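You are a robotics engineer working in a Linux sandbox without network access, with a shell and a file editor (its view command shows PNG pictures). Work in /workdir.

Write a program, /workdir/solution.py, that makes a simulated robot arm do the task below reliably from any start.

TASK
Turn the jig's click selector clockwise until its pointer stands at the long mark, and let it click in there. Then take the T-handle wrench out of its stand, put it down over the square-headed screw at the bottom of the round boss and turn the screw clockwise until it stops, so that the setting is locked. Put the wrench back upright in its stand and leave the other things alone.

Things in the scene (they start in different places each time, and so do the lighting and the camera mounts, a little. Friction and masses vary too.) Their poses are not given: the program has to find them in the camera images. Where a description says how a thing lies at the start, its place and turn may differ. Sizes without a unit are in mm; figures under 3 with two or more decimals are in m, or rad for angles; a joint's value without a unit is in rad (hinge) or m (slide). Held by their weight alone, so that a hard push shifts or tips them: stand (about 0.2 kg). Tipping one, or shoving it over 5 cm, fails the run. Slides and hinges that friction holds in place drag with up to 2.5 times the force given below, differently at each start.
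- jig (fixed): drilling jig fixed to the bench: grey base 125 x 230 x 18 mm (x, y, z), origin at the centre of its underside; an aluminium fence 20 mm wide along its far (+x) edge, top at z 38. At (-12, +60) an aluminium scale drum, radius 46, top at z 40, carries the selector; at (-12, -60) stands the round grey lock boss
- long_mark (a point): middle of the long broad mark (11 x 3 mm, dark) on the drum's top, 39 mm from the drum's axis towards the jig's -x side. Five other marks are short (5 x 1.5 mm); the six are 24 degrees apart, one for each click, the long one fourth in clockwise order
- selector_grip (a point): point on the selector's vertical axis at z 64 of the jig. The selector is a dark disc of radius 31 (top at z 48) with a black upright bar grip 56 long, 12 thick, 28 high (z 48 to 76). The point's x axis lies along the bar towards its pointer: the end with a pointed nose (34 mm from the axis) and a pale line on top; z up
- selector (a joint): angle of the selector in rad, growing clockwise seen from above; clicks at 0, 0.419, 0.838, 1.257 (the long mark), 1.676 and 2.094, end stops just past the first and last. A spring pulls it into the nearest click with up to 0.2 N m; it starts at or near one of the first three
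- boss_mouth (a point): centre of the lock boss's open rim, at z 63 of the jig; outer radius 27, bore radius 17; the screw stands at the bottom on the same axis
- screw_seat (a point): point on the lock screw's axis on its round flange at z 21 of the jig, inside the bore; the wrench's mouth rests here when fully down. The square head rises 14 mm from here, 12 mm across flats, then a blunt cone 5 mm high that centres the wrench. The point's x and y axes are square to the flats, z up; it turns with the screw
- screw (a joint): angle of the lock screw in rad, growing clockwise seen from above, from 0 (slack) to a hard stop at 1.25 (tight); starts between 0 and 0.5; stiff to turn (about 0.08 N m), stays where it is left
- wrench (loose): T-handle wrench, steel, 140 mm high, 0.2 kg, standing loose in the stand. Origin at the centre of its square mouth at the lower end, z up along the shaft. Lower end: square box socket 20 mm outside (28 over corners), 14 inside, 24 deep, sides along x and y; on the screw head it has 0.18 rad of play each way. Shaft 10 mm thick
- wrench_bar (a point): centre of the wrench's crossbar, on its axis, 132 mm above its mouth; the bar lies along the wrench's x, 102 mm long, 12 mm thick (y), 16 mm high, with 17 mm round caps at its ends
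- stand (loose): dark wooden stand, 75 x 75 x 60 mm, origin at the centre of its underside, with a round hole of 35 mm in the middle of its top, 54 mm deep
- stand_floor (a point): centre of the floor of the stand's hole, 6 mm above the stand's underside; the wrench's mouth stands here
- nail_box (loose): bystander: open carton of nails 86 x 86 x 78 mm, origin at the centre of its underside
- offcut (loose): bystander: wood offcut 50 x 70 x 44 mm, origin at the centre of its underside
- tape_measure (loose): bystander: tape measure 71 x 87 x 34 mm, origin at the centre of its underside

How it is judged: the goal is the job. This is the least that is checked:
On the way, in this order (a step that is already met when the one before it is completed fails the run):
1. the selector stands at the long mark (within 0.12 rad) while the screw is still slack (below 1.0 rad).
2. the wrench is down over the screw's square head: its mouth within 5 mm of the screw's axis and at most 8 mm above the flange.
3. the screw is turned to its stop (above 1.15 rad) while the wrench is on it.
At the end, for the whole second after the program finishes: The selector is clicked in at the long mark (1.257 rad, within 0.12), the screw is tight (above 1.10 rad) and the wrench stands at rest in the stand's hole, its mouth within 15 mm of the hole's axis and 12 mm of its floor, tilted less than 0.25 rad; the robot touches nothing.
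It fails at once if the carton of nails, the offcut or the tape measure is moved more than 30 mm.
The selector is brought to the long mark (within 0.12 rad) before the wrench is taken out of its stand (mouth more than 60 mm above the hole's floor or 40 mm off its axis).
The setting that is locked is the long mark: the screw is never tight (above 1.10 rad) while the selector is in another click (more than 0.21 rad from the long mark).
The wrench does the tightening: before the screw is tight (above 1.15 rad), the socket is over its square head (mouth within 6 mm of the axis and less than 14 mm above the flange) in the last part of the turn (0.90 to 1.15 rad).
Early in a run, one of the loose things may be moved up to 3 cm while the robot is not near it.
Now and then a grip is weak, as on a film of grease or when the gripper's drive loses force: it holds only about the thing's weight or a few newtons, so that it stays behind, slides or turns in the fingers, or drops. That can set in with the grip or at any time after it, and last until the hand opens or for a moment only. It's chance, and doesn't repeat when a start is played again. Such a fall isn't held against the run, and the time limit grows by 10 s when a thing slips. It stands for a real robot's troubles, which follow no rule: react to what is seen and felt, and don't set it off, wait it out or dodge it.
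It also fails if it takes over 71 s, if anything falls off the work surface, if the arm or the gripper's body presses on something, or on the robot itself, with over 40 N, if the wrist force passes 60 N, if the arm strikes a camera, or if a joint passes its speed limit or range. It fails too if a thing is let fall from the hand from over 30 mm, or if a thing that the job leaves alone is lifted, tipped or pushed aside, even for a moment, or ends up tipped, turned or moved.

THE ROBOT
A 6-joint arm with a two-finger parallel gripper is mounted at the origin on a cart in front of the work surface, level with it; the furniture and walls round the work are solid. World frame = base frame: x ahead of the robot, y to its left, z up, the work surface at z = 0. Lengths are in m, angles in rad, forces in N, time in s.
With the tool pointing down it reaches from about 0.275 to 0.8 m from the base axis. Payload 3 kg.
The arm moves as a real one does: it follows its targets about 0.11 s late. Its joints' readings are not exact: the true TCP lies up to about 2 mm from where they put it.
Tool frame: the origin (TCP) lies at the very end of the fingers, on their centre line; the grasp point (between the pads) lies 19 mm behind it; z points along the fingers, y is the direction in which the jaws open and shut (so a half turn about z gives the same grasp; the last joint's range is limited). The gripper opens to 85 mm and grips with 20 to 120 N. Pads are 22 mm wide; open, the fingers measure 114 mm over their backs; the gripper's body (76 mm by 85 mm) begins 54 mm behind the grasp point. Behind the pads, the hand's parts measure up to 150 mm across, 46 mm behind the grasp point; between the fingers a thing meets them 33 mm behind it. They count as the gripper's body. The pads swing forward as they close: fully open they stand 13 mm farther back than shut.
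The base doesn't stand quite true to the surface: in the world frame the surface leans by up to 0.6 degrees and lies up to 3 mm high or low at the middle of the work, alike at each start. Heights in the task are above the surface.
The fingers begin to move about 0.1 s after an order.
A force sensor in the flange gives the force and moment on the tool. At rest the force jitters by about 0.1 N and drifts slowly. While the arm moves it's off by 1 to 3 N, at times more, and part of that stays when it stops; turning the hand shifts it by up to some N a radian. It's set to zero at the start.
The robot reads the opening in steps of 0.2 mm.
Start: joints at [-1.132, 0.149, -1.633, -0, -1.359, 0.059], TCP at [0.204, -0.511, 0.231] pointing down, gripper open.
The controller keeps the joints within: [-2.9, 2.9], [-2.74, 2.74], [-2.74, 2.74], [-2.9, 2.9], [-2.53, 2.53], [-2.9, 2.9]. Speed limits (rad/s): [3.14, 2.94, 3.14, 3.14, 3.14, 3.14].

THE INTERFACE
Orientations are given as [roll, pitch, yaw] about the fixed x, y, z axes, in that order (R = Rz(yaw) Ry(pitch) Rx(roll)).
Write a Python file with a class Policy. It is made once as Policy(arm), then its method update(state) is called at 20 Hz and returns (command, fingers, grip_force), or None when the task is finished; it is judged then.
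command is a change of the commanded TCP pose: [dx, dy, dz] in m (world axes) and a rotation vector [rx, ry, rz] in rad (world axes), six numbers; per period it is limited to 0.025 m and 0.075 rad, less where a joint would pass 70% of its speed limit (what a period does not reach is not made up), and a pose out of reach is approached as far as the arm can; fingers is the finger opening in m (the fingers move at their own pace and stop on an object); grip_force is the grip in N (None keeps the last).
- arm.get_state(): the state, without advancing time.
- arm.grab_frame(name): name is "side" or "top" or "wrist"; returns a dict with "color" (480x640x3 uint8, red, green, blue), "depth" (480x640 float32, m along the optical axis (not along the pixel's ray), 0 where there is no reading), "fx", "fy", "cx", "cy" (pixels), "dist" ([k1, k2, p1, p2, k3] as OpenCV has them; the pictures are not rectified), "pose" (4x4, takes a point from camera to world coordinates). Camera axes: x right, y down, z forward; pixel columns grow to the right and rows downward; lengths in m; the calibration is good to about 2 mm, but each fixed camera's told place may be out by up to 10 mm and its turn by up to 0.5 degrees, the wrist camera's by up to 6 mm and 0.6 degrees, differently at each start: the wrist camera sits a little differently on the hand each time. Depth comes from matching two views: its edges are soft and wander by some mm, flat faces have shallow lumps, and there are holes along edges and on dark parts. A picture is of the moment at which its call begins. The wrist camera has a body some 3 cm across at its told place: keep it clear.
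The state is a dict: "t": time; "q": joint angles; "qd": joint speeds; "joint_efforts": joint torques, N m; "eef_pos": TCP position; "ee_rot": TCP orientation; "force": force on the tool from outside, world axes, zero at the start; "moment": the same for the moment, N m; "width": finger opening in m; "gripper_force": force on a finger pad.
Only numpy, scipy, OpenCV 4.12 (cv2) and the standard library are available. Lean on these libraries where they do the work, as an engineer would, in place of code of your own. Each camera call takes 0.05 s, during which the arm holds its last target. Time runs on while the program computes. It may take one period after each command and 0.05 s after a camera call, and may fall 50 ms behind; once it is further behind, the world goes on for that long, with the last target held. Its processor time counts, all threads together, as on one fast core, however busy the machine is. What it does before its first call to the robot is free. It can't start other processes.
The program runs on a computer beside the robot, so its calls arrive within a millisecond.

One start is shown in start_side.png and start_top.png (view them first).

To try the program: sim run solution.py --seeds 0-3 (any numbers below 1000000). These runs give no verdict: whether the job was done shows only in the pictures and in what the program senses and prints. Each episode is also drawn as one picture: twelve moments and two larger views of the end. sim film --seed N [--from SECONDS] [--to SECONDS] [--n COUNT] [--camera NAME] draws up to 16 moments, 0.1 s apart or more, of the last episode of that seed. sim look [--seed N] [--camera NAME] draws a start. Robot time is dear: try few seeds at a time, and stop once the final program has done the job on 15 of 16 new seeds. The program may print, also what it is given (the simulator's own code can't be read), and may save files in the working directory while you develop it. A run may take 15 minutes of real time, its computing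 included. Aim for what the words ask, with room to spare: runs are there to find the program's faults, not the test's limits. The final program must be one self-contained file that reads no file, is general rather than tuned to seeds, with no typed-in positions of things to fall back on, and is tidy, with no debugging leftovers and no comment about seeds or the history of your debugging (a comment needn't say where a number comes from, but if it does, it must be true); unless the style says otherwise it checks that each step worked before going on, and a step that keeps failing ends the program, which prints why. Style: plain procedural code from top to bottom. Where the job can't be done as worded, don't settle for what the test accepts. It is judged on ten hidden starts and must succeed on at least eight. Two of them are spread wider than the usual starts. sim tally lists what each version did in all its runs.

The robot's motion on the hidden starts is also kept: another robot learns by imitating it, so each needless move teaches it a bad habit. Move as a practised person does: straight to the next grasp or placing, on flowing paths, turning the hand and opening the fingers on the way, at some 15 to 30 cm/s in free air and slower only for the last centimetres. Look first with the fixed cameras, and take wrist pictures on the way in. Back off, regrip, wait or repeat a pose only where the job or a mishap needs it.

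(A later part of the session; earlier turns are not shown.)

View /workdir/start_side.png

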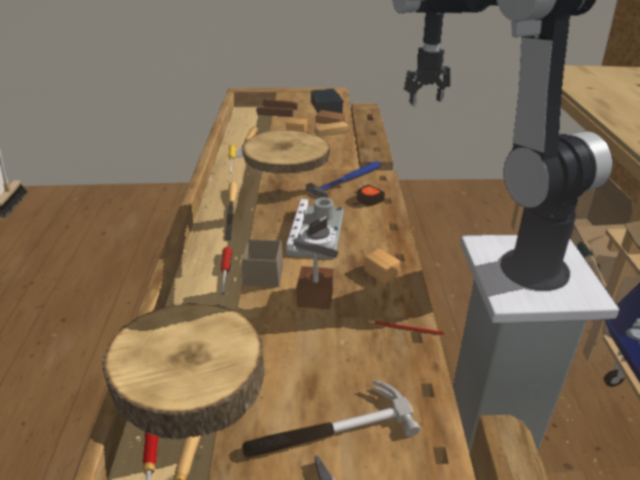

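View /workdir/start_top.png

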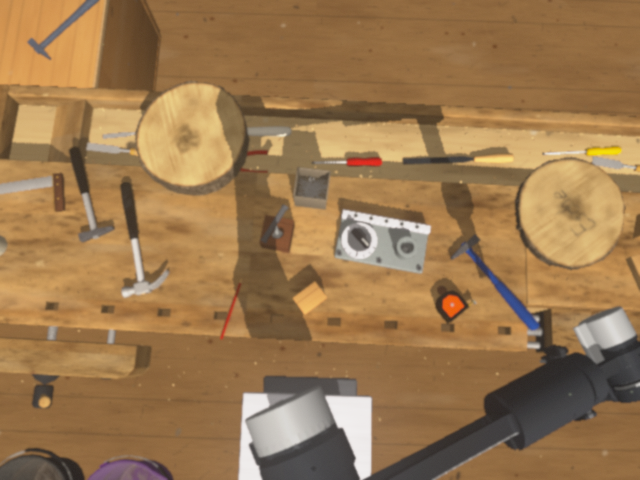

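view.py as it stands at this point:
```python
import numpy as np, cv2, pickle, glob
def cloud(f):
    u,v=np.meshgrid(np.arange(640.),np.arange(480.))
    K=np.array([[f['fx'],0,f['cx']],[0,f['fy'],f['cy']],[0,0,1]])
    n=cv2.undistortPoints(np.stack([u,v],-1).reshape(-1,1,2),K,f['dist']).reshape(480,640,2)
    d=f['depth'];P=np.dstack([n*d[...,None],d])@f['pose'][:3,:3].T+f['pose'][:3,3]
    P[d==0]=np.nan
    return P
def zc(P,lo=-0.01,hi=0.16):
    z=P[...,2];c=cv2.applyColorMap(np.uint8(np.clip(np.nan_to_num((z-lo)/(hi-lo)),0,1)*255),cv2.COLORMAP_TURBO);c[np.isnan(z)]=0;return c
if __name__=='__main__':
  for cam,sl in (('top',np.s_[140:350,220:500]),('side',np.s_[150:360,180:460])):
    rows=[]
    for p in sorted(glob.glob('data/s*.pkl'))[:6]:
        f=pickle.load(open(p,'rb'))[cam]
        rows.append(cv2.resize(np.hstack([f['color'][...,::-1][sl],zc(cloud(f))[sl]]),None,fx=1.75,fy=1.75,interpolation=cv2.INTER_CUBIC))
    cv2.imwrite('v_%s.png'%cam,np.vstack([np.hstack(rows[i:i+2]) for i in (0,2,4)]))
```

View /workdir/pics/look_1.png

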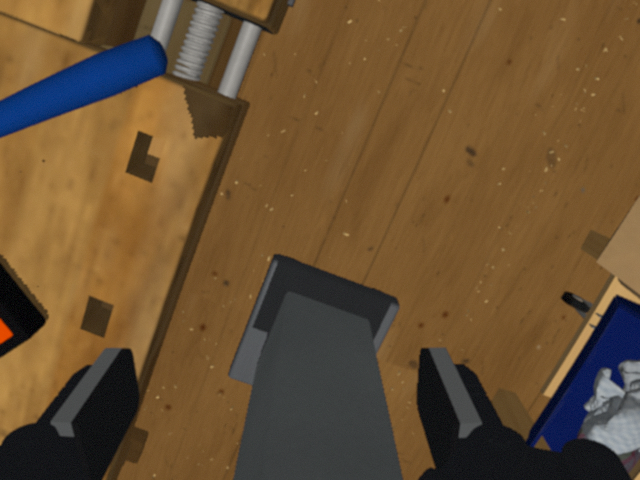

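```bash
cd /workdir; cat > top.py <<'E'
import numpy as np, cv2
CELL=0.005
X0,X1,Y0,Y1=0.2,0.9,-0.6,0.6
def rays(f,pix):
    K=np.array([[f['fx'],0,f['cx']],[0,f['fy'],f['cy']],[0,0,1]])
    n=cv2.undistortPoints(np.asarray(pix,float).reshape(-1,1,2),K,np.asarray(f['dist'],float)).reshape(-1,2)
    return np.c_[n,np.ones(len(n))]@f['pose'][:3,:3].T
def cloud(f,step=1):
    v,u=np.nonzero(f['depth'][::step,::step]>0);u*=step;v*=step
    return f['pose'][:3,3]+rays(f,np.c_[u,v])*f['depth'][v,u,None], f['color'][v,u]
def survey(f):
    P,C=cloud(f)
    k=(P[:,0]>X0)&(P[:,0]<X1)&(P[:,1]>Y0)&(P[:,1]<Y1)&(P[:,2]>-.04)&(P[:,2]<.2)
    P,C=P[k],C[k]
    S=P[::15];S=S[abs(S[:,2])<.025]
    A=np.c_[S[:,:2],np.ones(len(S))];w=np.array([0,0,np.median(S[:,2])])
    for tol in(.01,.006,.004):
        k=abs(A@w-S[:,2])<tol;w=np.linalg.lstsq(A[k],S[k,2],rcond=None)[0]
    P[:,2]-=P[:,:2]@w[:2]+w[2]
    return P,C
def jig_height(x,y):
    h=np.where((abs(x)<.0625)&(abs(y)<.115),.018,0.)
    h[(h>0)&(x>.0425)]=.038
    r=np.hypot(x+.012,y-.06);h[r<.046]=.04;h[r<.031]=.056
    r=np.hypot(x+.012,y+.06);h[r<.027]=.05
    return h
def find_jig(P,C):
    shape=(int((X1-X0)/CELL)+1,int((Y1-Y0)/CELL)+1)
    idx=np.ravel_multi_index(np.round((P[:,:2]-(X0,Y0))/CELL).astype(int).T,shape)
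    n=np.bincount(idx,minlength=shape[0]*shape[1])
    grey=cv2.cvtColor(C[None],cv2.COLOR_RGB2HSV)[0,:,1]<60
    mean=lambda v:(np.bincount(idx,v,len(n))/np.maximum(n,1)).reshape(shape).astype(np.float32)
    M=np.dstack([mean(np.clip(P[:,2],0,.07)),.02*mean(grey)])
    g=np.arange(-28,29)*CELL;gx,gy=np.meshgrid(g,g,indexing='ij')
    def tr(a):
        c,s=np.cos(a),np.sin(a);h=jig_height(c*gx+s*gy,c*gy-s*gx).astype(np.float32)
        T=cv2.GaussianBlur(np.dstack([h,np.float32(.02)*(h>0)]),(0,0),.8)
        _,sc,_,(j,i)=cv2.minMaxLoc(cv2.matchTemplate(M,T,cv2.TM_CCOEFF_NORMED))
        return sc,X0+(i+28)*CELL,Y0+(j+28)*CELL,a
    r=[tr(a) for a in np.arange(-np.pi,np.pi,np.pi/12)]
    b=max(r)
    print([round(x[0],2) for x in r])
    return max(tr(b[3]+d) for d in np.linspace(-.12,.12,7))
def find_bar(P):
    H=P[(P[:,2]>.112)&(P[:,2]<.165)]
    from scipy.spatial import cKDTree
    shape=(int((X1-X0)/CELL)+1,int((Y1-Y0)/CELL)+1)
    ij=np.round((H[:,:2]-(X0,Y0))/CELL).astype(int)
    m=np.zeros(shape,np.uint8);m[tuple(ij.T)]=1
    n,L=cv2.connectedComponents(cv2.dilate(m,np.ones((5,5))))
    out=[]
    for k in range(1,n):
        Q=H[L[tuple(ij.T)]==k]
        if len(Q)<10: continue
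        c=Q.mean(0);V=np.linalg.svd(Q[:,:2]-c[:2],full_matrices=False)[2];e=(Q[:,:2]-c[:2])@V.T
        out.append((len(Q),c.round(3),round(np.arctan(V[0,1]/V[0,0]),2),np.ptp(e,axis=0).round(3)))
    return out
if __name__=='__main__':
    import glob,pickle,time
    cv2.setNumThreads(1)
    for p in sorted(glob.glob('data/s*.pkl')):
        d=pickle.load(open(p,'rb'));t=time.time()
        P,C=survey(d['top']);t1=time.time();print(np.round(find_jig(P,C),3),find_bar(P),t1-t,time.time()-t1)
        print('   side',find_bar(survey(d['side'])[0]))
E
python3 top.py
```

```text
[0.65, 0.55, 0.55, 0.55, 0.54, 0.54, 0.52, 0.57, 0.62, 0.72, 0.85, 0.84, 0.68, 0.54, 0.51, 0.52, 0.55, 0.53, 0.47, 0.45, 0.55, 0.64, 0.73, 0.73]
[ 0.891  0.54   0.165 -0.404] [(99, array([ 0.482, -0.041,  0.12 ]), np.float64(0.39), array([0.083, 0.011]))] 0.06365799903869629 0.2527174949645996
   side [(70, array([ 0.49 , -0.058,  0.124]), np.float64(0.28), array([0.078, 0.027]))]
[0.76, 0.73, 0.63, 0.55, 0.55, 0.48, 0.45, 0.45, 0.47, 0.45, 0.57, 0.71, 0.88, 0.8, 0.67, 0.56, 0.48, 0.43, 0.44, 0.43, 0.45, 0.47, 0.57, 0.68]
[ 0.89   0.485 -0.19   0.08 ] [(81, array([0.582, 0.171, 0.123]), np.float64(-1.12), array([0.077, 0.016]))] 0.039452552795410156 0.0734250545501709
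   side [(70, array([0.565, 0.186, 0.128]), np.float64(-1.25), array([0.081, 0.02 ]))]
[0.69, 0.8, 0.77, 0.67, 0.55, 0.43, 0.45, 0.46, 0.46, 0.44, 0.47, 0.6, 0.74, 0.89, 0.85, 0.71, 0.59, 0.47, 0.47, 0.51, 0.51, 0.5, 0.48, 0.6]
[ 0.923  0.52  -0.17   0.342] [(20, array([ 0.263, -0.547,  0.138]), np.float64(-0.92), array([0.075, 0.026])), (169, array([0.56 , 0.291, 0.123]), np.float64(-0.9), array([0.083, 0.019]))] 0.03443288803100586 0.07826948165893555
   side [(219, array([0.562, 0.263, 0.133]), np.float64(-1.03), array([0.112, 0.025]))]
[0.67, 0.57, 0.52, 0.51, 0.5, 0.49, 0.48, 0.46, 0.53, 0.64, 0.76, 0.85, 0.71, 0.58, 0.55, 0.56, 0.57, 0.51, 0.44, 0.43, 0.47, 0.58, 0.69, 0.75]
[ 0.858  0.555  0.14  -0.302] [(106, array([ 0.481, -0.059,  0.123]), np.float64(-1.21), array([0.091, 0.013]))] 0.0362851619720459 0.07651305198669434
   side [(45, array([ 0.483, -0.077,  0.125]), np.float64(-1.3), array([0.082, 0.012]))]
[0.81, 0.72, 0.61, 0.55, 0.49, 0.43, 0.41, 0.45, 0.54, 0.67, 0.79, 0.93, 0.88, 0.75, 0.64, 0.51, 0.44, 0.38, 0.4, 0.42, 0.52, 0.64, 0.75, 0.84]
[ 0.953  0.575 -0.225 -0.182] [(51, array([0.542, 0.101, 0.118]), np.float64(-1.18), array([0.083, 0.01 ]))] 0.0393061637878418 0.07355380058288574
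   side [(70, array([0.538, 0.098, 0.127]), np.float64(-1.21), array([0.078, 0.02 ]))]
[0.69, 0.6, 0.49, 0.48, 0.47, 0.45, 0.42, 0.47, 0.57, 0.68, 0.8, 0.87, 0.72, 0.59, 0.47, 0.47, 0.44, 0.44, 0.43, 0.45, 0.51, 0.63, 0.74, 0.77]
[ 0.882  0.525  0.155 -0.342] [(99, array([ 0.571, -0.07 ,  0.121]), np.float64(-0.95), array([0.079, 0.013]))] 0.03534388542175293 0.07315301895141602
   side [(32, array([ 0.576, -0.085,  0.123]), np.float64(-1.14), array([0.055, 0.017]))]
```

```bash
cd /workdir; cat > explore.py <<'E'
import numpy as np, pickle, time, glob, cv2
from scipy.spatial.transform import Rotation as Rot
exec(open('/workdir/top.py').read().split("if __name__")[0].replace("print([round","([round"))
class Policy:
    def __init__(s, arm): s.arm=arm; s.g=s.run(); s.log=[]; s.fr=[]
    def update(s, st):
        s.st=st; s.log.append((st,getattr(s,'p',None))); return next(s.g,None)
    def snap(s,tag):
        st=s.arm.get_state(); f=s.arm.grab_frame('wrist'); f['st']=st; f['tag']=tag; s.fr.append(f)
    def go(s,q,T,w,snaps=(),tag=''):
        p0=s.p.copy();n=int(T*20)
        for i in range(1,n+1):
            p=p0+(np.array(q)-p0)*(1-np.cos(np.pi*i/n))/2; d=p-s.p; s.p=p
            yield [d[0],d[1],d[2],0,0,d[3]],w,40
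            if any(i==int(a*n) for a in snaps): s.snap(tag)
    def run(s):
        s.p=np.r_[s.st['eef_pos'],s.st['ee_rot'][2]]
        top=s.arm.grab_frame('top');P,C=survey(top);_,x,y,a=find_jig(P,C);bar=max(find_bar(P),key=lambda b:b[0])
        s.snap('start')
        R=np.array([[np.cos(a),-np.sin(a)],[np.sin(a),np.cos(a)]]);sel=np.array([x,y])+R@[-.012,.06];boss=np.array([x,y])+R@[-.012,-.06]
        yaw=a+.4;u=np.array([np.cos(yaw),np.sin(yaw)])
        yield from s.go([*(boss-.05*u),.19,yaw],2.6,.045,(.7,.85,1),'in')
        yield from s.go([*sel,.14,a+.84],1,.045,(.3,.6,1),'in')
        yield from s.go([*sel,.10,a+.84],.5,.045)
        yield from s.go(s.p,.5,.045,(1,),'still')
        yield from s.go([*sel,.10,a],1,.045)
        yield from s.go(s.p,.5,.045,(1,),'still')
        yield from s.go([*sel,.2,a],.7,.045,(.5,1),'up')
        yield from s.go([*bar[1][:2],.22,bar[2]],1.8,.045,(.6,.8,1),'bar')
        yield from s.go([*bar[1][:2],.17,bar[2]],.6,.045)
        yield from s.go(s.p,.5,.045,(1,),'bar')
        pickle.dump(dict(fr=s.fr,log=s.log,top=top,jig=(x,y,a),bar=bar),open('/workdir/data/e_%.3f_%.3f.pkl'%(x,y),'wb'))
E
sim run explore.py --seeds 0-2; cat > sheet.py <<'E'
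import sys,pickle,cv2,numpy as np
from view import *
d=pickle.load(open(sys.argv[1],'rb'));ims=[]
for i,f in enumerate(d['fr']):
    im=f['color'][...,::-1].copy() if len(sys.argv)<3 else zc(cloud(f))
    cv2.putText(im,'%d %s %.2f'%(i,f['tag'],f['st']['t']),(5,20),0,.7,(0,255,0),2);ims.append(cv2.resize(im,(512,384)))
while len(ims)%4: ims.append(ims[0]*0)
cv2.imwrite('v.png' if len(sys.argv)<3 else 'v2.png',np.vstack([np.hstack(ims[i:i+4]) for i in range(0,len(ims),4)]))
E
ls data; f=$(ls data/e_*|head -1); python3 sheet.py $f; python3 sheet.py $f d
```

View /workdir/v.png

View /workdir/v2.png

```text
seed 0: ran (11.89 s, 0.09 s of it while the program computed)
  peaks (forces smoothed over 0.04 s; joint_speed as a share of its limit): {'wrist_N': 1.64, 'joint_speed': 0.4}
seed 1: ran (11.89 s, 0.09 s of it while the program computed)
  peaks (forces smoothed over 0.04 s; joint_speed as a share of its limit): {'wrist_N': 1.56, 'joint_speed': 0.53}
seed 2: ran (11.9 s, 0.1 s of it while the program computed)
  peaks (forces smoothed over 0.04 s; joint_speed as a share of its limit): {'wrist_N': 1.59, 'joint_speed': 0.4}
seed 0 drawn, picture: /workdir/pics/film_9_0.png
seed 1 drawn, picture: /workdir/pics/film_9_1.png
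seed 2 drawn, picture: /workdir/pics/film_9_2.png
3 run
e_0.520_-0.170.pkl
e_0.540_0.165.pkl
e_0.555_0.140.pkl
s0_705191.pkl
s1_705267.pkl
s2_705342.pkl
s3_706329.pkl
s4_709315.pkl
s5_709403.pkl
```

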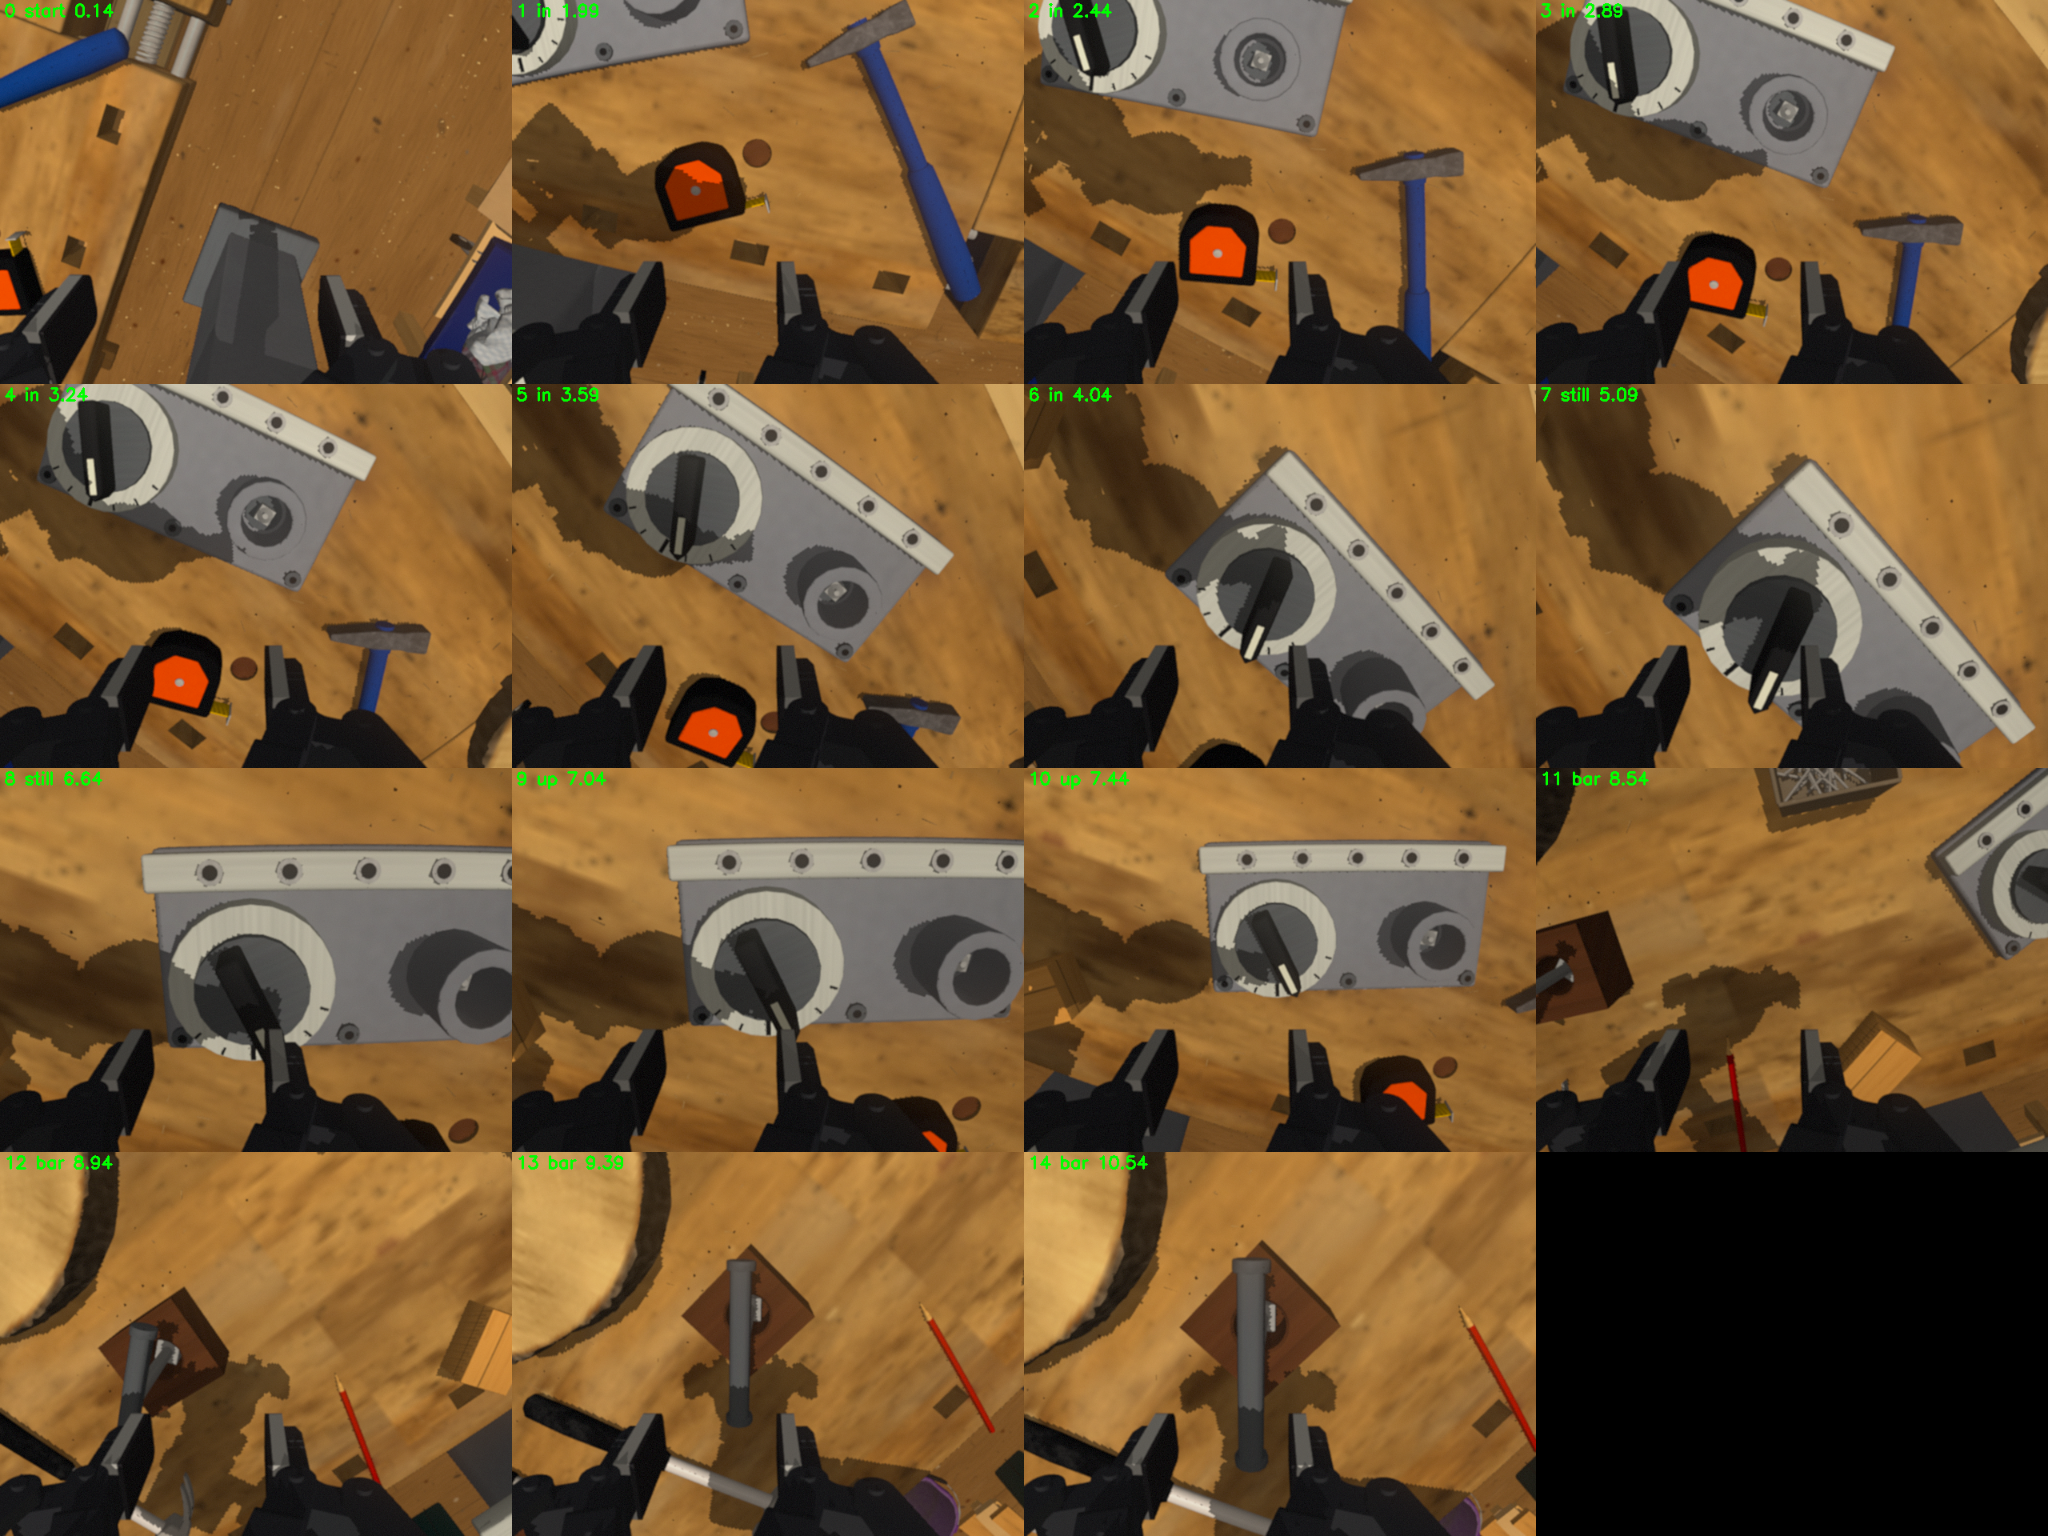

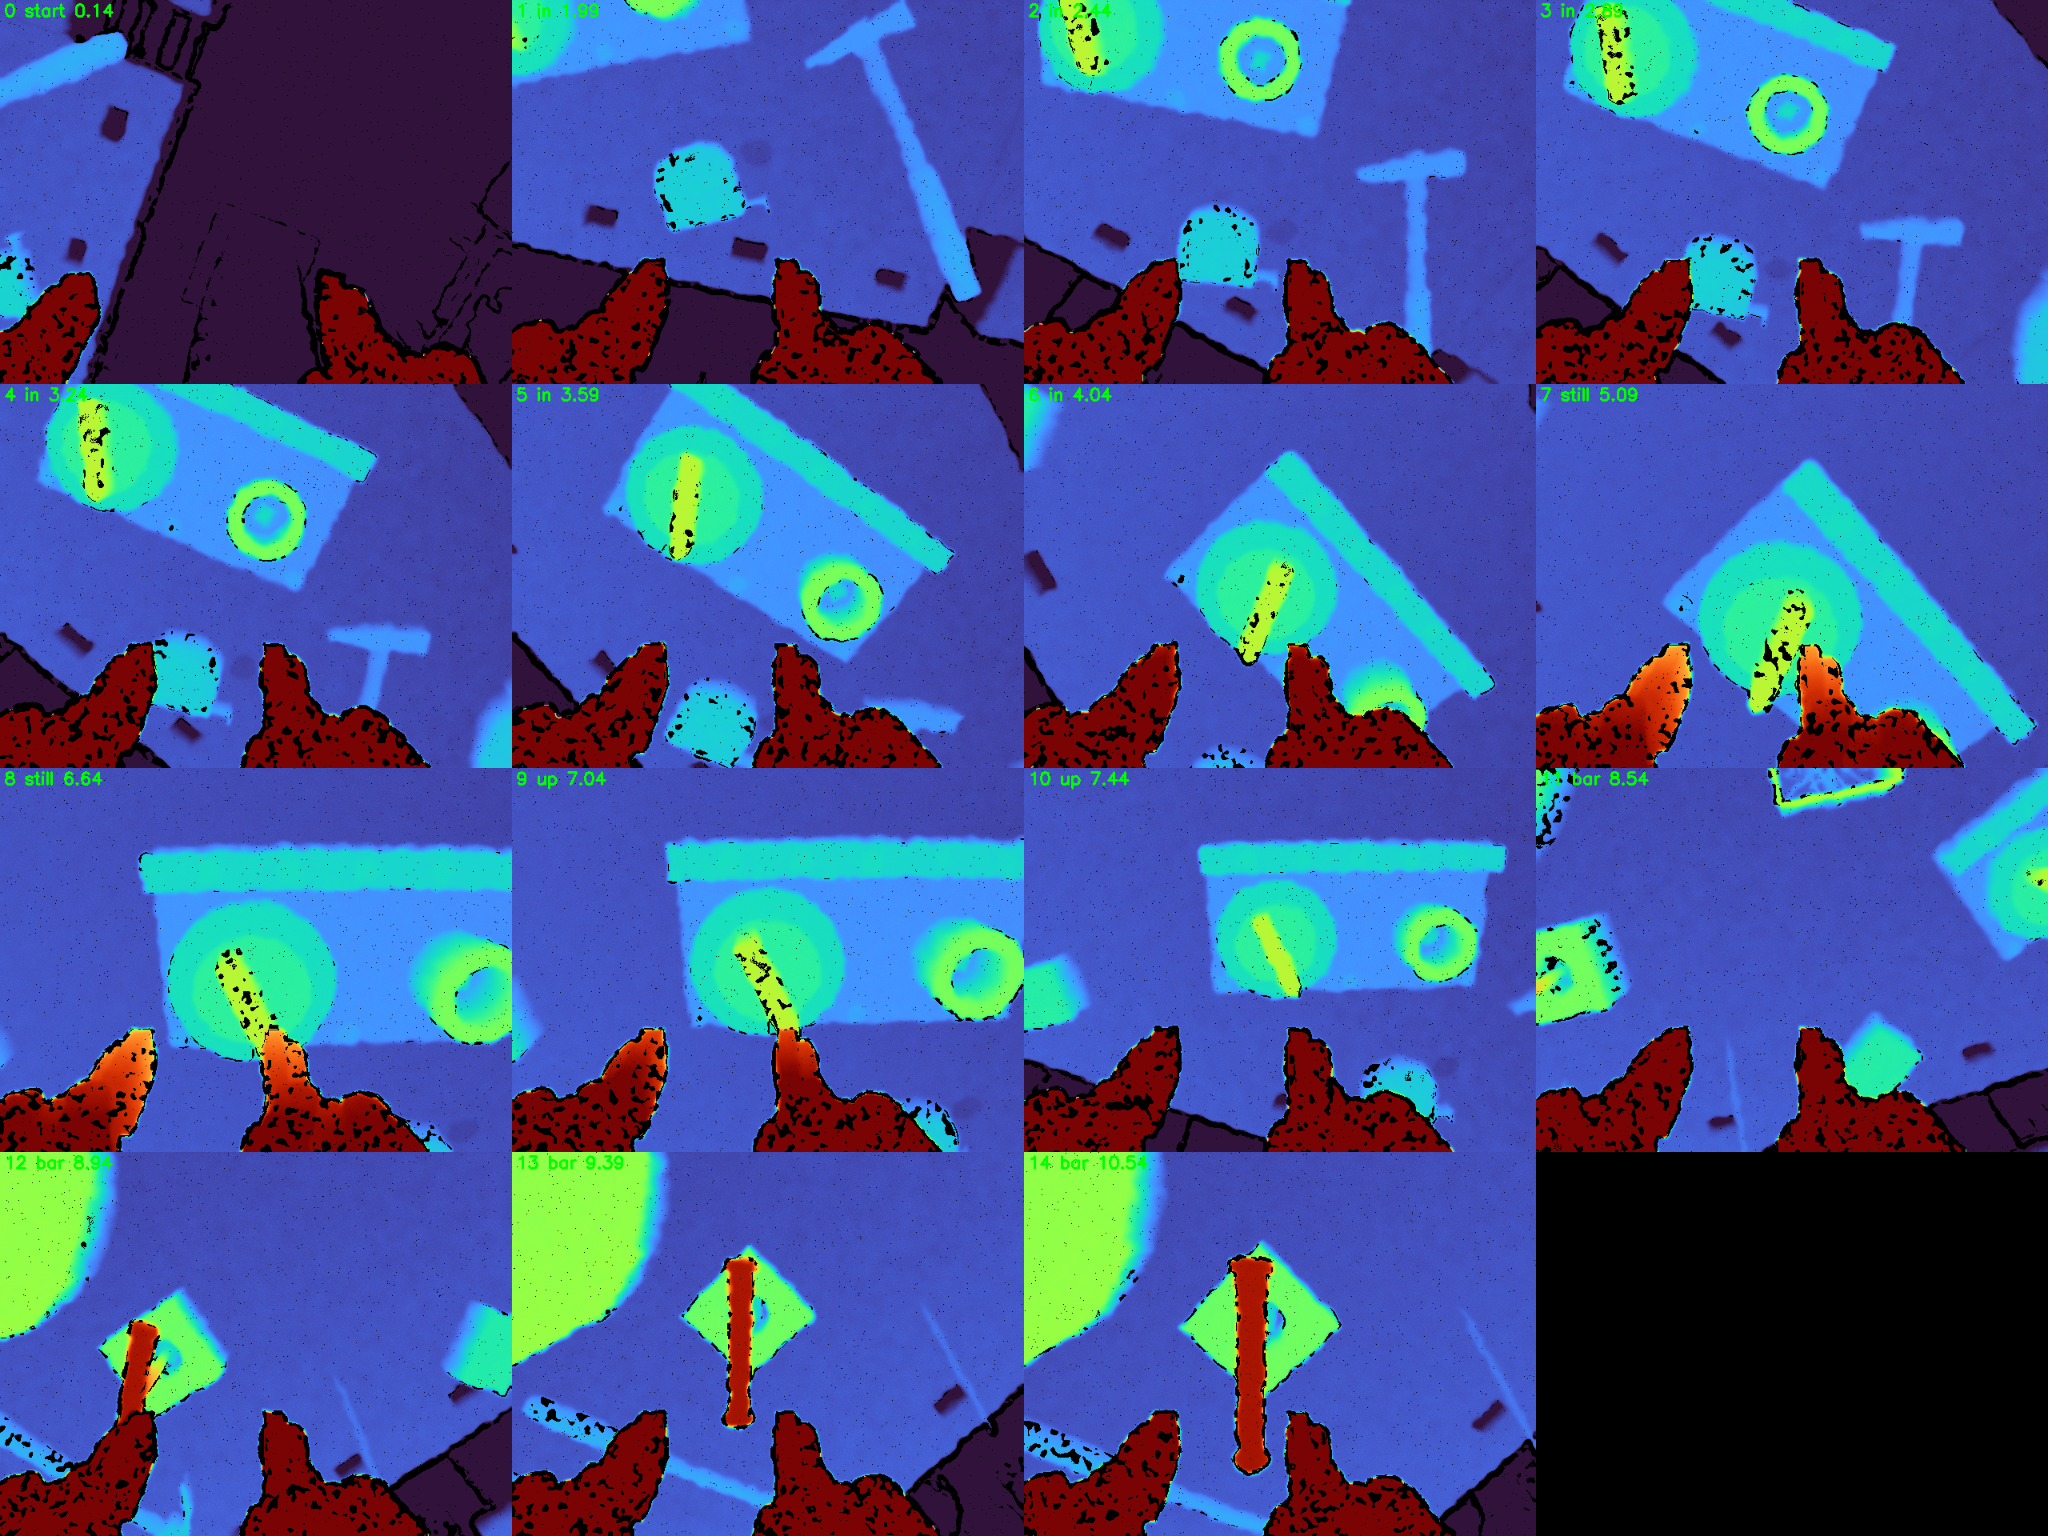

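```bash
cd /workdir; cat > z.py <<'E'
import pickle,glob,cv2,numpy as np
from view import *
from top import rays
from scipy.spatial.transform import Rotation as Rot
np.set_printoptions(precision=4,suppress=True,linewidth=170)
def proj(f,P):
    T=np.linalg.inv(f['pose']);Q=P@T[:3,:3].T+T[:3,3];n=Q[...,:2]/Q[...,2:];n=n*(1+f['dist'][0]*(n**2).sum(-1,keepdims=True))
    return (n*f['fx']+[f['cx'],f['cy']]).astype(np.float32)
rows=[]
for p in sorted(glob.glob('data/e_*')):
    d=pickle.load(open(p,'rb'));x,y,a=d['jig'];R=np.array([[np.cos(a),-np.sin(a)],[np.sin(a),np.cos(a)]]);boss=np.array([x,y])+R@[-.012,-.06]
    row=[]
    for i in (2,3,4,5,10):
        f=d['fr'][i];g=np.linspace(.035,-.035,350);G=np.stack(np.meshgrid(g,g,indexing='ij'),-1)@R.T+boss
        uv=proj(f,np.dstack([G,np.full((350,350),.035)]));row.append(cv2.remap(f['color'][...,::-1],uv,None,cv2.INTER_CUBIC))
    rows.append(np.hstack(row))
    for f in d['fr'][:6]:
        T=np.eye(4);T[:3,:3]=Rot.from_euler('xyz',f['st']['ee_rot']).as_matrix();T[:3,3]=f['st']['eef_pos'];H=np.linalg.inv(T)@f['pose'];print(H[:3,3],Rot.from_matrix(H[:3,:3]).as_rotvec(),f['st']['width'])
cv2.imwrite('v.png',np.vstack(rows))
for st,p in d['log'][1::4]: print(round(st['t'],2),p,(np.r_[st['eef_pos'],st['ee_rot'][2]]-p),st['force'],st['moment'],st['width'])
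ims=[]
for p in sorted(glob.glob('data/s*')):
    f=pickle.load(open(p,'rb'))['wrist'];ims.append(cv2.resize(f['color'][310:,:,::-1],None,fx=1.5,fy=1.5))
cv2.imwrite('v2.png',np.vstack([np.hstack(ims[i:i+2]) for i in (0,2,4)]))
E
python3 z.py
```

View /workdir/v.png

View /workdir/v2.png

```text
[ 0.0813  0.015  -0.144 ] [-0.2522 -0.2503  1.5564] 0.08537399999999999
[ 0.0813  0.015  -0.144 ] [-0.2522 -0.2503  1.5564] 0.045011999999999996
[ 0.0813  0.015  -0.144 ] [-0.2522 -0.2503  1.5564] 0.045011999999999996
[ 0.0813  0.015  -0.144 ] [-0.2522 -0.2503  1.5564] 0.045011999999999996
[ 0.0813  0.015  -0.144 ] [-0.2522 -0.2503  1.5564] 0.045011999999999996
[ 0.0813  0.015  -0.144 ] [-0.2522 -0.2503  1.5564] 0.045011999999999996
[ 0.0813  0.015  -0.144 ] [-0.2522 -0.2503  1.5564] 0.08537399999999999
[ 0.0813  0.015  -0.144 ] [-0.2522 -0.2503  1.5564] 0.045011999999999996
[ 0.0813  0.015  -0.144 ] [-0.2522 -0.2503  1.5564] 0.045011999999999996
[ 0.0813  0.015  -0.144 ] [-0.2522 -0.2503  1.5564] 0.045011999999999996
[ 0.0813  0.015  -0.144 ] [-0.2522 -0.2503  1.5564] 0.045011999999999996
[ 0.0813  0.015  -0.144 ] [-0.2522 -0.2503  1.5564] 0.045011999999999996
[ 0.0813  0.015  -0.144 ] [-0.2522 -0.2503  1.5564] 0.08537399999999999
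[ 0.0813  0.015  -0.144 ] [-0.2522 -0.2503  1.5564] 0.045011999999999996
[ 0.0813  0.015  -0.144 ] [-0.2522 -0.2503  1.5564] 0.045011999999999996
[ 0.0813  0.015  -0.144 ] [-0.2522 -0.2503  1.5564] 0.045011999999999996
[ 0.0813  0.015  -0.144 ] [-0.2522 -0.2503  1.5564] 0.045011999999999996
[ 0.0813  0.015  -0.144 ] [-0.2522 -0.2503  1.5564] 0.045011999999999996
0.25 [ 0.2041 -0.51    0.2307 -1.1898] [-0.0002 -0.0005  0.     -0.0012] [-0.0475 -0.2104 -0.0128] [-0.004  -0.0013  0.0008] 0.08537399999999999
0.45 [ 0.21   -0.4972  0.2298 -1.1618] [-0.0053 -0.0099  0.0002 -0.0226] [-0.2428 -0.7895 -0.0316] [-0.0504  0.0148 -0.0017] 0.066216
0.65 [ 0.2235 -0.4679  0.2278 -1.0981] [-0.0086 -0.0168  0.0008 -0.0382] [-0.976  -0.3983 -0.0575] [-0.0184 -0.0018  0.0122] 0.045011999999999996
0.85 [ 0.2437 -0.4239  0.2248 -1.0022] [-0.0116 -0.024   0.0019 -0.0538] [-0.335  -0.3162  0.1534] [-0.0293  0.0205  0.0026] 0.045011999999999996
1.05 [ 0.2695 -0.3677  0.2209 -0.8799] [-0.0145 -0.0302  0.0023 -0.068 ] [ 0.3262 -0.8671  0.1592] [-0.015   0.0139  0.0054] 0.045011999999999996
1.25 [ 0.2994 -0.3026  0.2164 -0.7382] [-0.0165 -0.0349  0.0028 -0.0755] [ 0.0751 -0.6416 -0.5546] [-0.0084  0.0032  0.0066] 0.045011999999999996
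1.45 [ 0.3317 -0.2325  0.2116 -0.5853] [-0.0176 -0.0376  0.0033 -0.0804] [ 0.0889 -0.1462 -0.9051] [0.0081 0.0051 0.0052] 0.045011999999999996
1.65 [ 0.3644 -0.1612  0.2067 -0.4302] [-0.0176 -0.0382  0.0036 -0.0807] [-0.2014  0.4636 -0.0637] [ 0.0069  0.0128 -0.0023] 0.045011999999999996
1.85 [ 0.3957 -0.0931  0.202  -0.2819] [-0.0169 -0.0364  0.0053 -0.0757] [0.3155 0.6389 0.128 ] [ 0.0096 -0.0124 -0.0116] 0.045011999999999996
2.1 [ 0.4238 -0.0321  0.1978 -0.1489] [-0.0134 -0.0216  0.0019 -0.0425] [ 0.3304  1.1172 -0.5144] [ 0.0254 -0.0208 -0.0052] 0.045011999999999996
2.3 [ 0.447   0.0184  0.1943 -0.039 ] [-0.0155 -0.0264  0.0028 -0.0524] [0.1714 0.6113 0.2576] [ 0.0062 -0.0074 -0.0093] 0.045011999999999996
2.55 [0.464  0.0553 0.1918 0.0414] [-0.0091 -0.0127  0.0017 -0.0253] [-0.8671  1.1805 -0.044 ] [ 0.0352 -0.0166 -0.0184] 0.045011999999999996
2.75 [0.4737 0.0765 0.1903 0.0876] [-0.0056 -0.0102  0.0018 -0.0212] [ 0.1437  2.5113 -0.3277] [ 0.0025 -0.0206  0.0062] 0.045011999999999996
3.0 [0.4765 0.0821 0.1897 0.1009] [-0.0012 -0.0013  0.0004 -0.0033] [-0.0134  0.6244  0.0569] [ 0.009   0.0002 -0.0028] 0.045011999999999996
3.2 [0.4885 0.0989 0.1827 0.1626] [-0.0074 -0.011   0.0057 -0.0375] [-1.2279  0.1953  0.411 ] [-0.0448  0.0374  0.0008] 0.045011999999999996
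3.45 [0.512  0.1318 0.1689 0.2838] [-0.0121 -0.0173  0.0077 -0.0609] [-1.201   1.4377  0.253 ] [-0.0495  0.038  -0.0005] 0.045011999999999996
3.7 [0.5381 0.1682 0.1537 0.4181] [-0.0083 -0.0123  0.0052 -0.0467] [-0.443   1.2006  0.2207] [ 0.0107 -0.0386  0.0031] 0.045011999999999996
3.9 [0.5567 0.1943 0.1427 0.5142] [-0.0083 -0.0119  0.0054 -0.0435] [-0.6575  1.7319  0.8345] [ 0.0066 -0.0251 -0.0066] 0.045011999999999996
4.15 [0.5614 0.2009 0.139  0.5382] [-0.0007 -0.0004  0.0003 -0.0024] [-1.1774  1.0114  0.    ] [ 0.0238 -0.0253 -0.0079] 0.045011999999999996
4.35 [0.5614 0.2009 0.12   0.5382] [0.0034 0.0015 0.0159 0.0005] [-0.266   1.7073  1.199 ] [-0.0066 -0.0143  0.0022] 0.045011999999999996
4.55 [0.5614 0.2009 0.101  0.5382] [0.0014 0.0006 0.0098 0.0005] [-0.4489  1.5002 -0.1529] [-0.025   0.0046  0.0106] 0.045011999999999996
4.75 [0.5614 0.2009 0.1    0.5382] [0.     0.     0.0003 0.0005] [-0.3582  1.3461  0.143 ] [-0.0193  0.0094  0.0085] 0.045011999999999996
4.95 [0.5614 0.2009 0.1    0.5382] [0.0002 0.0001 0.0003 0.0005] [-0.0515  1.4515  0.1665] [-0.0094  0.0089  0.0042] 0.045011999999999996
5.2 [0.5614 0.2009 0.1    0.533 ] [0.0002 0.0001 0.0003 0.0057] [0.1332 1.6322 0.0087] [-0.0201  0.0041  0.013 ] 0.045011999999999996
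5.4 [0.5614 0.2009 0.1    0.4152] [-0.0004 -0.0001 -0.0003  0.0715] [-0.7483  1.8305  0.683 ] [-0.0387 -0.007   0.0067] 0.045011999999999996
5.6 [0.5614 0.2009 0.1    0.1839] [-0.0004 -0.0001 -0.0003  0.1248] [-0.0771  1.6538  0.1181] [-0.0021  0.0145  0.0021] 0.045011999999999996
5.8 [ 0.5614  0.2009  0.1    -0.0725] [-0.0004 -0.0001 -0.0003  0.1322] [-0.2452  0.9407  0.1904] [-0.0173  0.006  -0.0016] 0.045011999999999996
6.0 [ 0.5614  0.2009  0.1    -0.256 ] [-0.0004 -0.0001 -0.0003  0.0903] [0.1342 1.0045 0.0926] [-0.0095  0.0081  0.0102] 0.045011999999999996
6.2 [ 0.5614  0.2009  0.1    -0.3018] [-0.0004 -0.0001 -0.0003  0.0195] [0.9285 0.7662 0.1167] [-0.0134  0.0078 -0.0077] 0.045011999999999996
6.4 [ 0.5614  0.2009  0.1    -0.3018] [-0.0004 -0.0001 -0.0003  0.0022] [ 0.6106 -0.1513 -0.0613] [-0.0007  0.0079  0.01  ] 0.045011999999999996
6.6 [ 0.5614  0.2009  0.1    -0.3018] [-0.0004 -0.0001 -0.0003  0.0009] [ 0.2106 -0.1649 -0.2983] [-0.0036  0.0014  0.0066] 0.045011999999999996
6.85 [ 0.5614  0.2009  0.1109 -0.3018] [-0.0004 -0.0001 -0.0111  0.0006] [ 0.7482  0.0378 -0.8011] [ 0.0081 -0.0007  0.0133] 0.045011999999999996
7.05 [ 0.5614  0.2009  0.15   -0.3018] [-0.0029 -0.0012 -0.0262  0.0005] [-0.061   0.7052 -0.9288] [ 0.0088  0.0016 -0.0072] 0.045011999999999996
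7.3 [ 0.5614  0.2009  0.1891 -0.3018] [-0.001  -0.0004 -0.02    0.0005] [ 0.5325  0.4532 -0.1462] [ 0.0024  0.0198 -0.0013] 0.045011999999999996
7.55 [ 0.5612  0.2004  0.2    -0.3035] [ 0.0003  0.0006 -0.0005  0.0023] [-0.3059  0.1359  0.5437] [ 0.0038 -0.0223 -0.0157] 0.045011999999999996
7.75 [ 0.5576  0.1887  0.2009 -0.3443] [0.004  0.0105 0.002  0.0288] [ 0.579   1.5166 -0.6871] [ 0.0529 -0.0207  0.0055] 0.045011999999999996
7.95 [ 0.5496  0.1628  0.2029 -0.4348] [0.0043 0.0156 0.0004 0.0515] [-0.6705  0.6796 -0.0758] [ 0.0151 -0.0101 -0.0099] 0.045011999999999996
8.15 [ 0.5382  0.1258  0.2058 -0.564 ] [ 0.0046  0.0193 -0.0005  0.0687] [ 0.6656 -0.1009  0.1767] [ 0.0107 -0.0081 -0.0016] 0.045011999999999996
8.35 [ 0.5247  0.0823  0.2091 -0.7163] [ 0.0057  0.0225 -0.0006  0.0797] [0.1713 1.2429 0.2738] [-0.0037 -0.0063 -0.0046] 0.045011999999999996
8.55 [ 0.5108  0.0373  0.2126 -0.8734] [ 0.0065  0.023  -0.0004  0.081 ] [ 0.5613  0.5431 -0.7484] [ 0.0081 -0.0045 -0.0013] 0.045011999999999996
8.8 [ 0.4981 -0.0036  0.2157 -1.0164] [ 0.0071  0.0203 -0.0004  0.0702] [ 0.9415 -0.1324  0.8952] [0.0073 0.0134 0.0067] 0.045011999999999996
9.05 [ 0.4883 -0.0355  0.2182 -1.1279] [0.0042 0.0099 0.0006 0.0364] [ 0.3972 -0.5799  0.4724] [-0.0232  0.0217 -0.0015] 0.045011999999999996
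9.25 [ 0.4824 -0.0546  0.2197 -1.1945] [0.0032 0.0083 0.0001 0.0298] [ 0.7472  0.1417 -0.6736] [-0.015   0.0061 -0.0036] 0.045011999999999996
9.5 [ 0.481  -0.059   0.2191 -1.21  ] [ 0.0003 -0.0002  0.0015  0.001 ] [ 0.0605 -0.6785  0.0206] [-0.0056 -0.0016  0.0098] 0.045011999999999996
9.7 [ 0.481  -0.059   0.2015 -1.21  ] [-0.0013 -0.0003  0.014  -0.0003] [-0.1007 -0.5497  0.9096] [-0.0053  0.0115  0.0016] 0.045011999999999996
9.9 [ 0.481  -0.059   0.1773 -1.21  ] [-0.0002 -0.0003  0.0143 -0.0004] [ 0.1345 -0.9285 -0.5477] [0.0103 0.0036 0.0155] 0.045011999999999996
10.1 [ 0.481 -0.059  0.17  -1.21 ] [-0.0007 -0.0003  0.0019 -0.0004] [ 0.5503 -0.783  -1.2085] [ 0.0151 -0.0046  0.0144] 0.045011999999999996
10.3 [ 0.481 -0.059  0.17  -1.21 ] [-0.0001 -0.0003  0.0005 -0.0004] [ 0.2887 -0.8501 -0.37  ] [ 0.0139 -0.003   0.0032] 0.045011999999999996
10.5 [ 0.481 -0.059  0.17  -1.21 ] [-0.     -0.0004  0.0005 -0.0004] [ 0.064  -0.7799 -0.3114] [0.0086 0.0071 0.028 ] 0.045011999999999996
```

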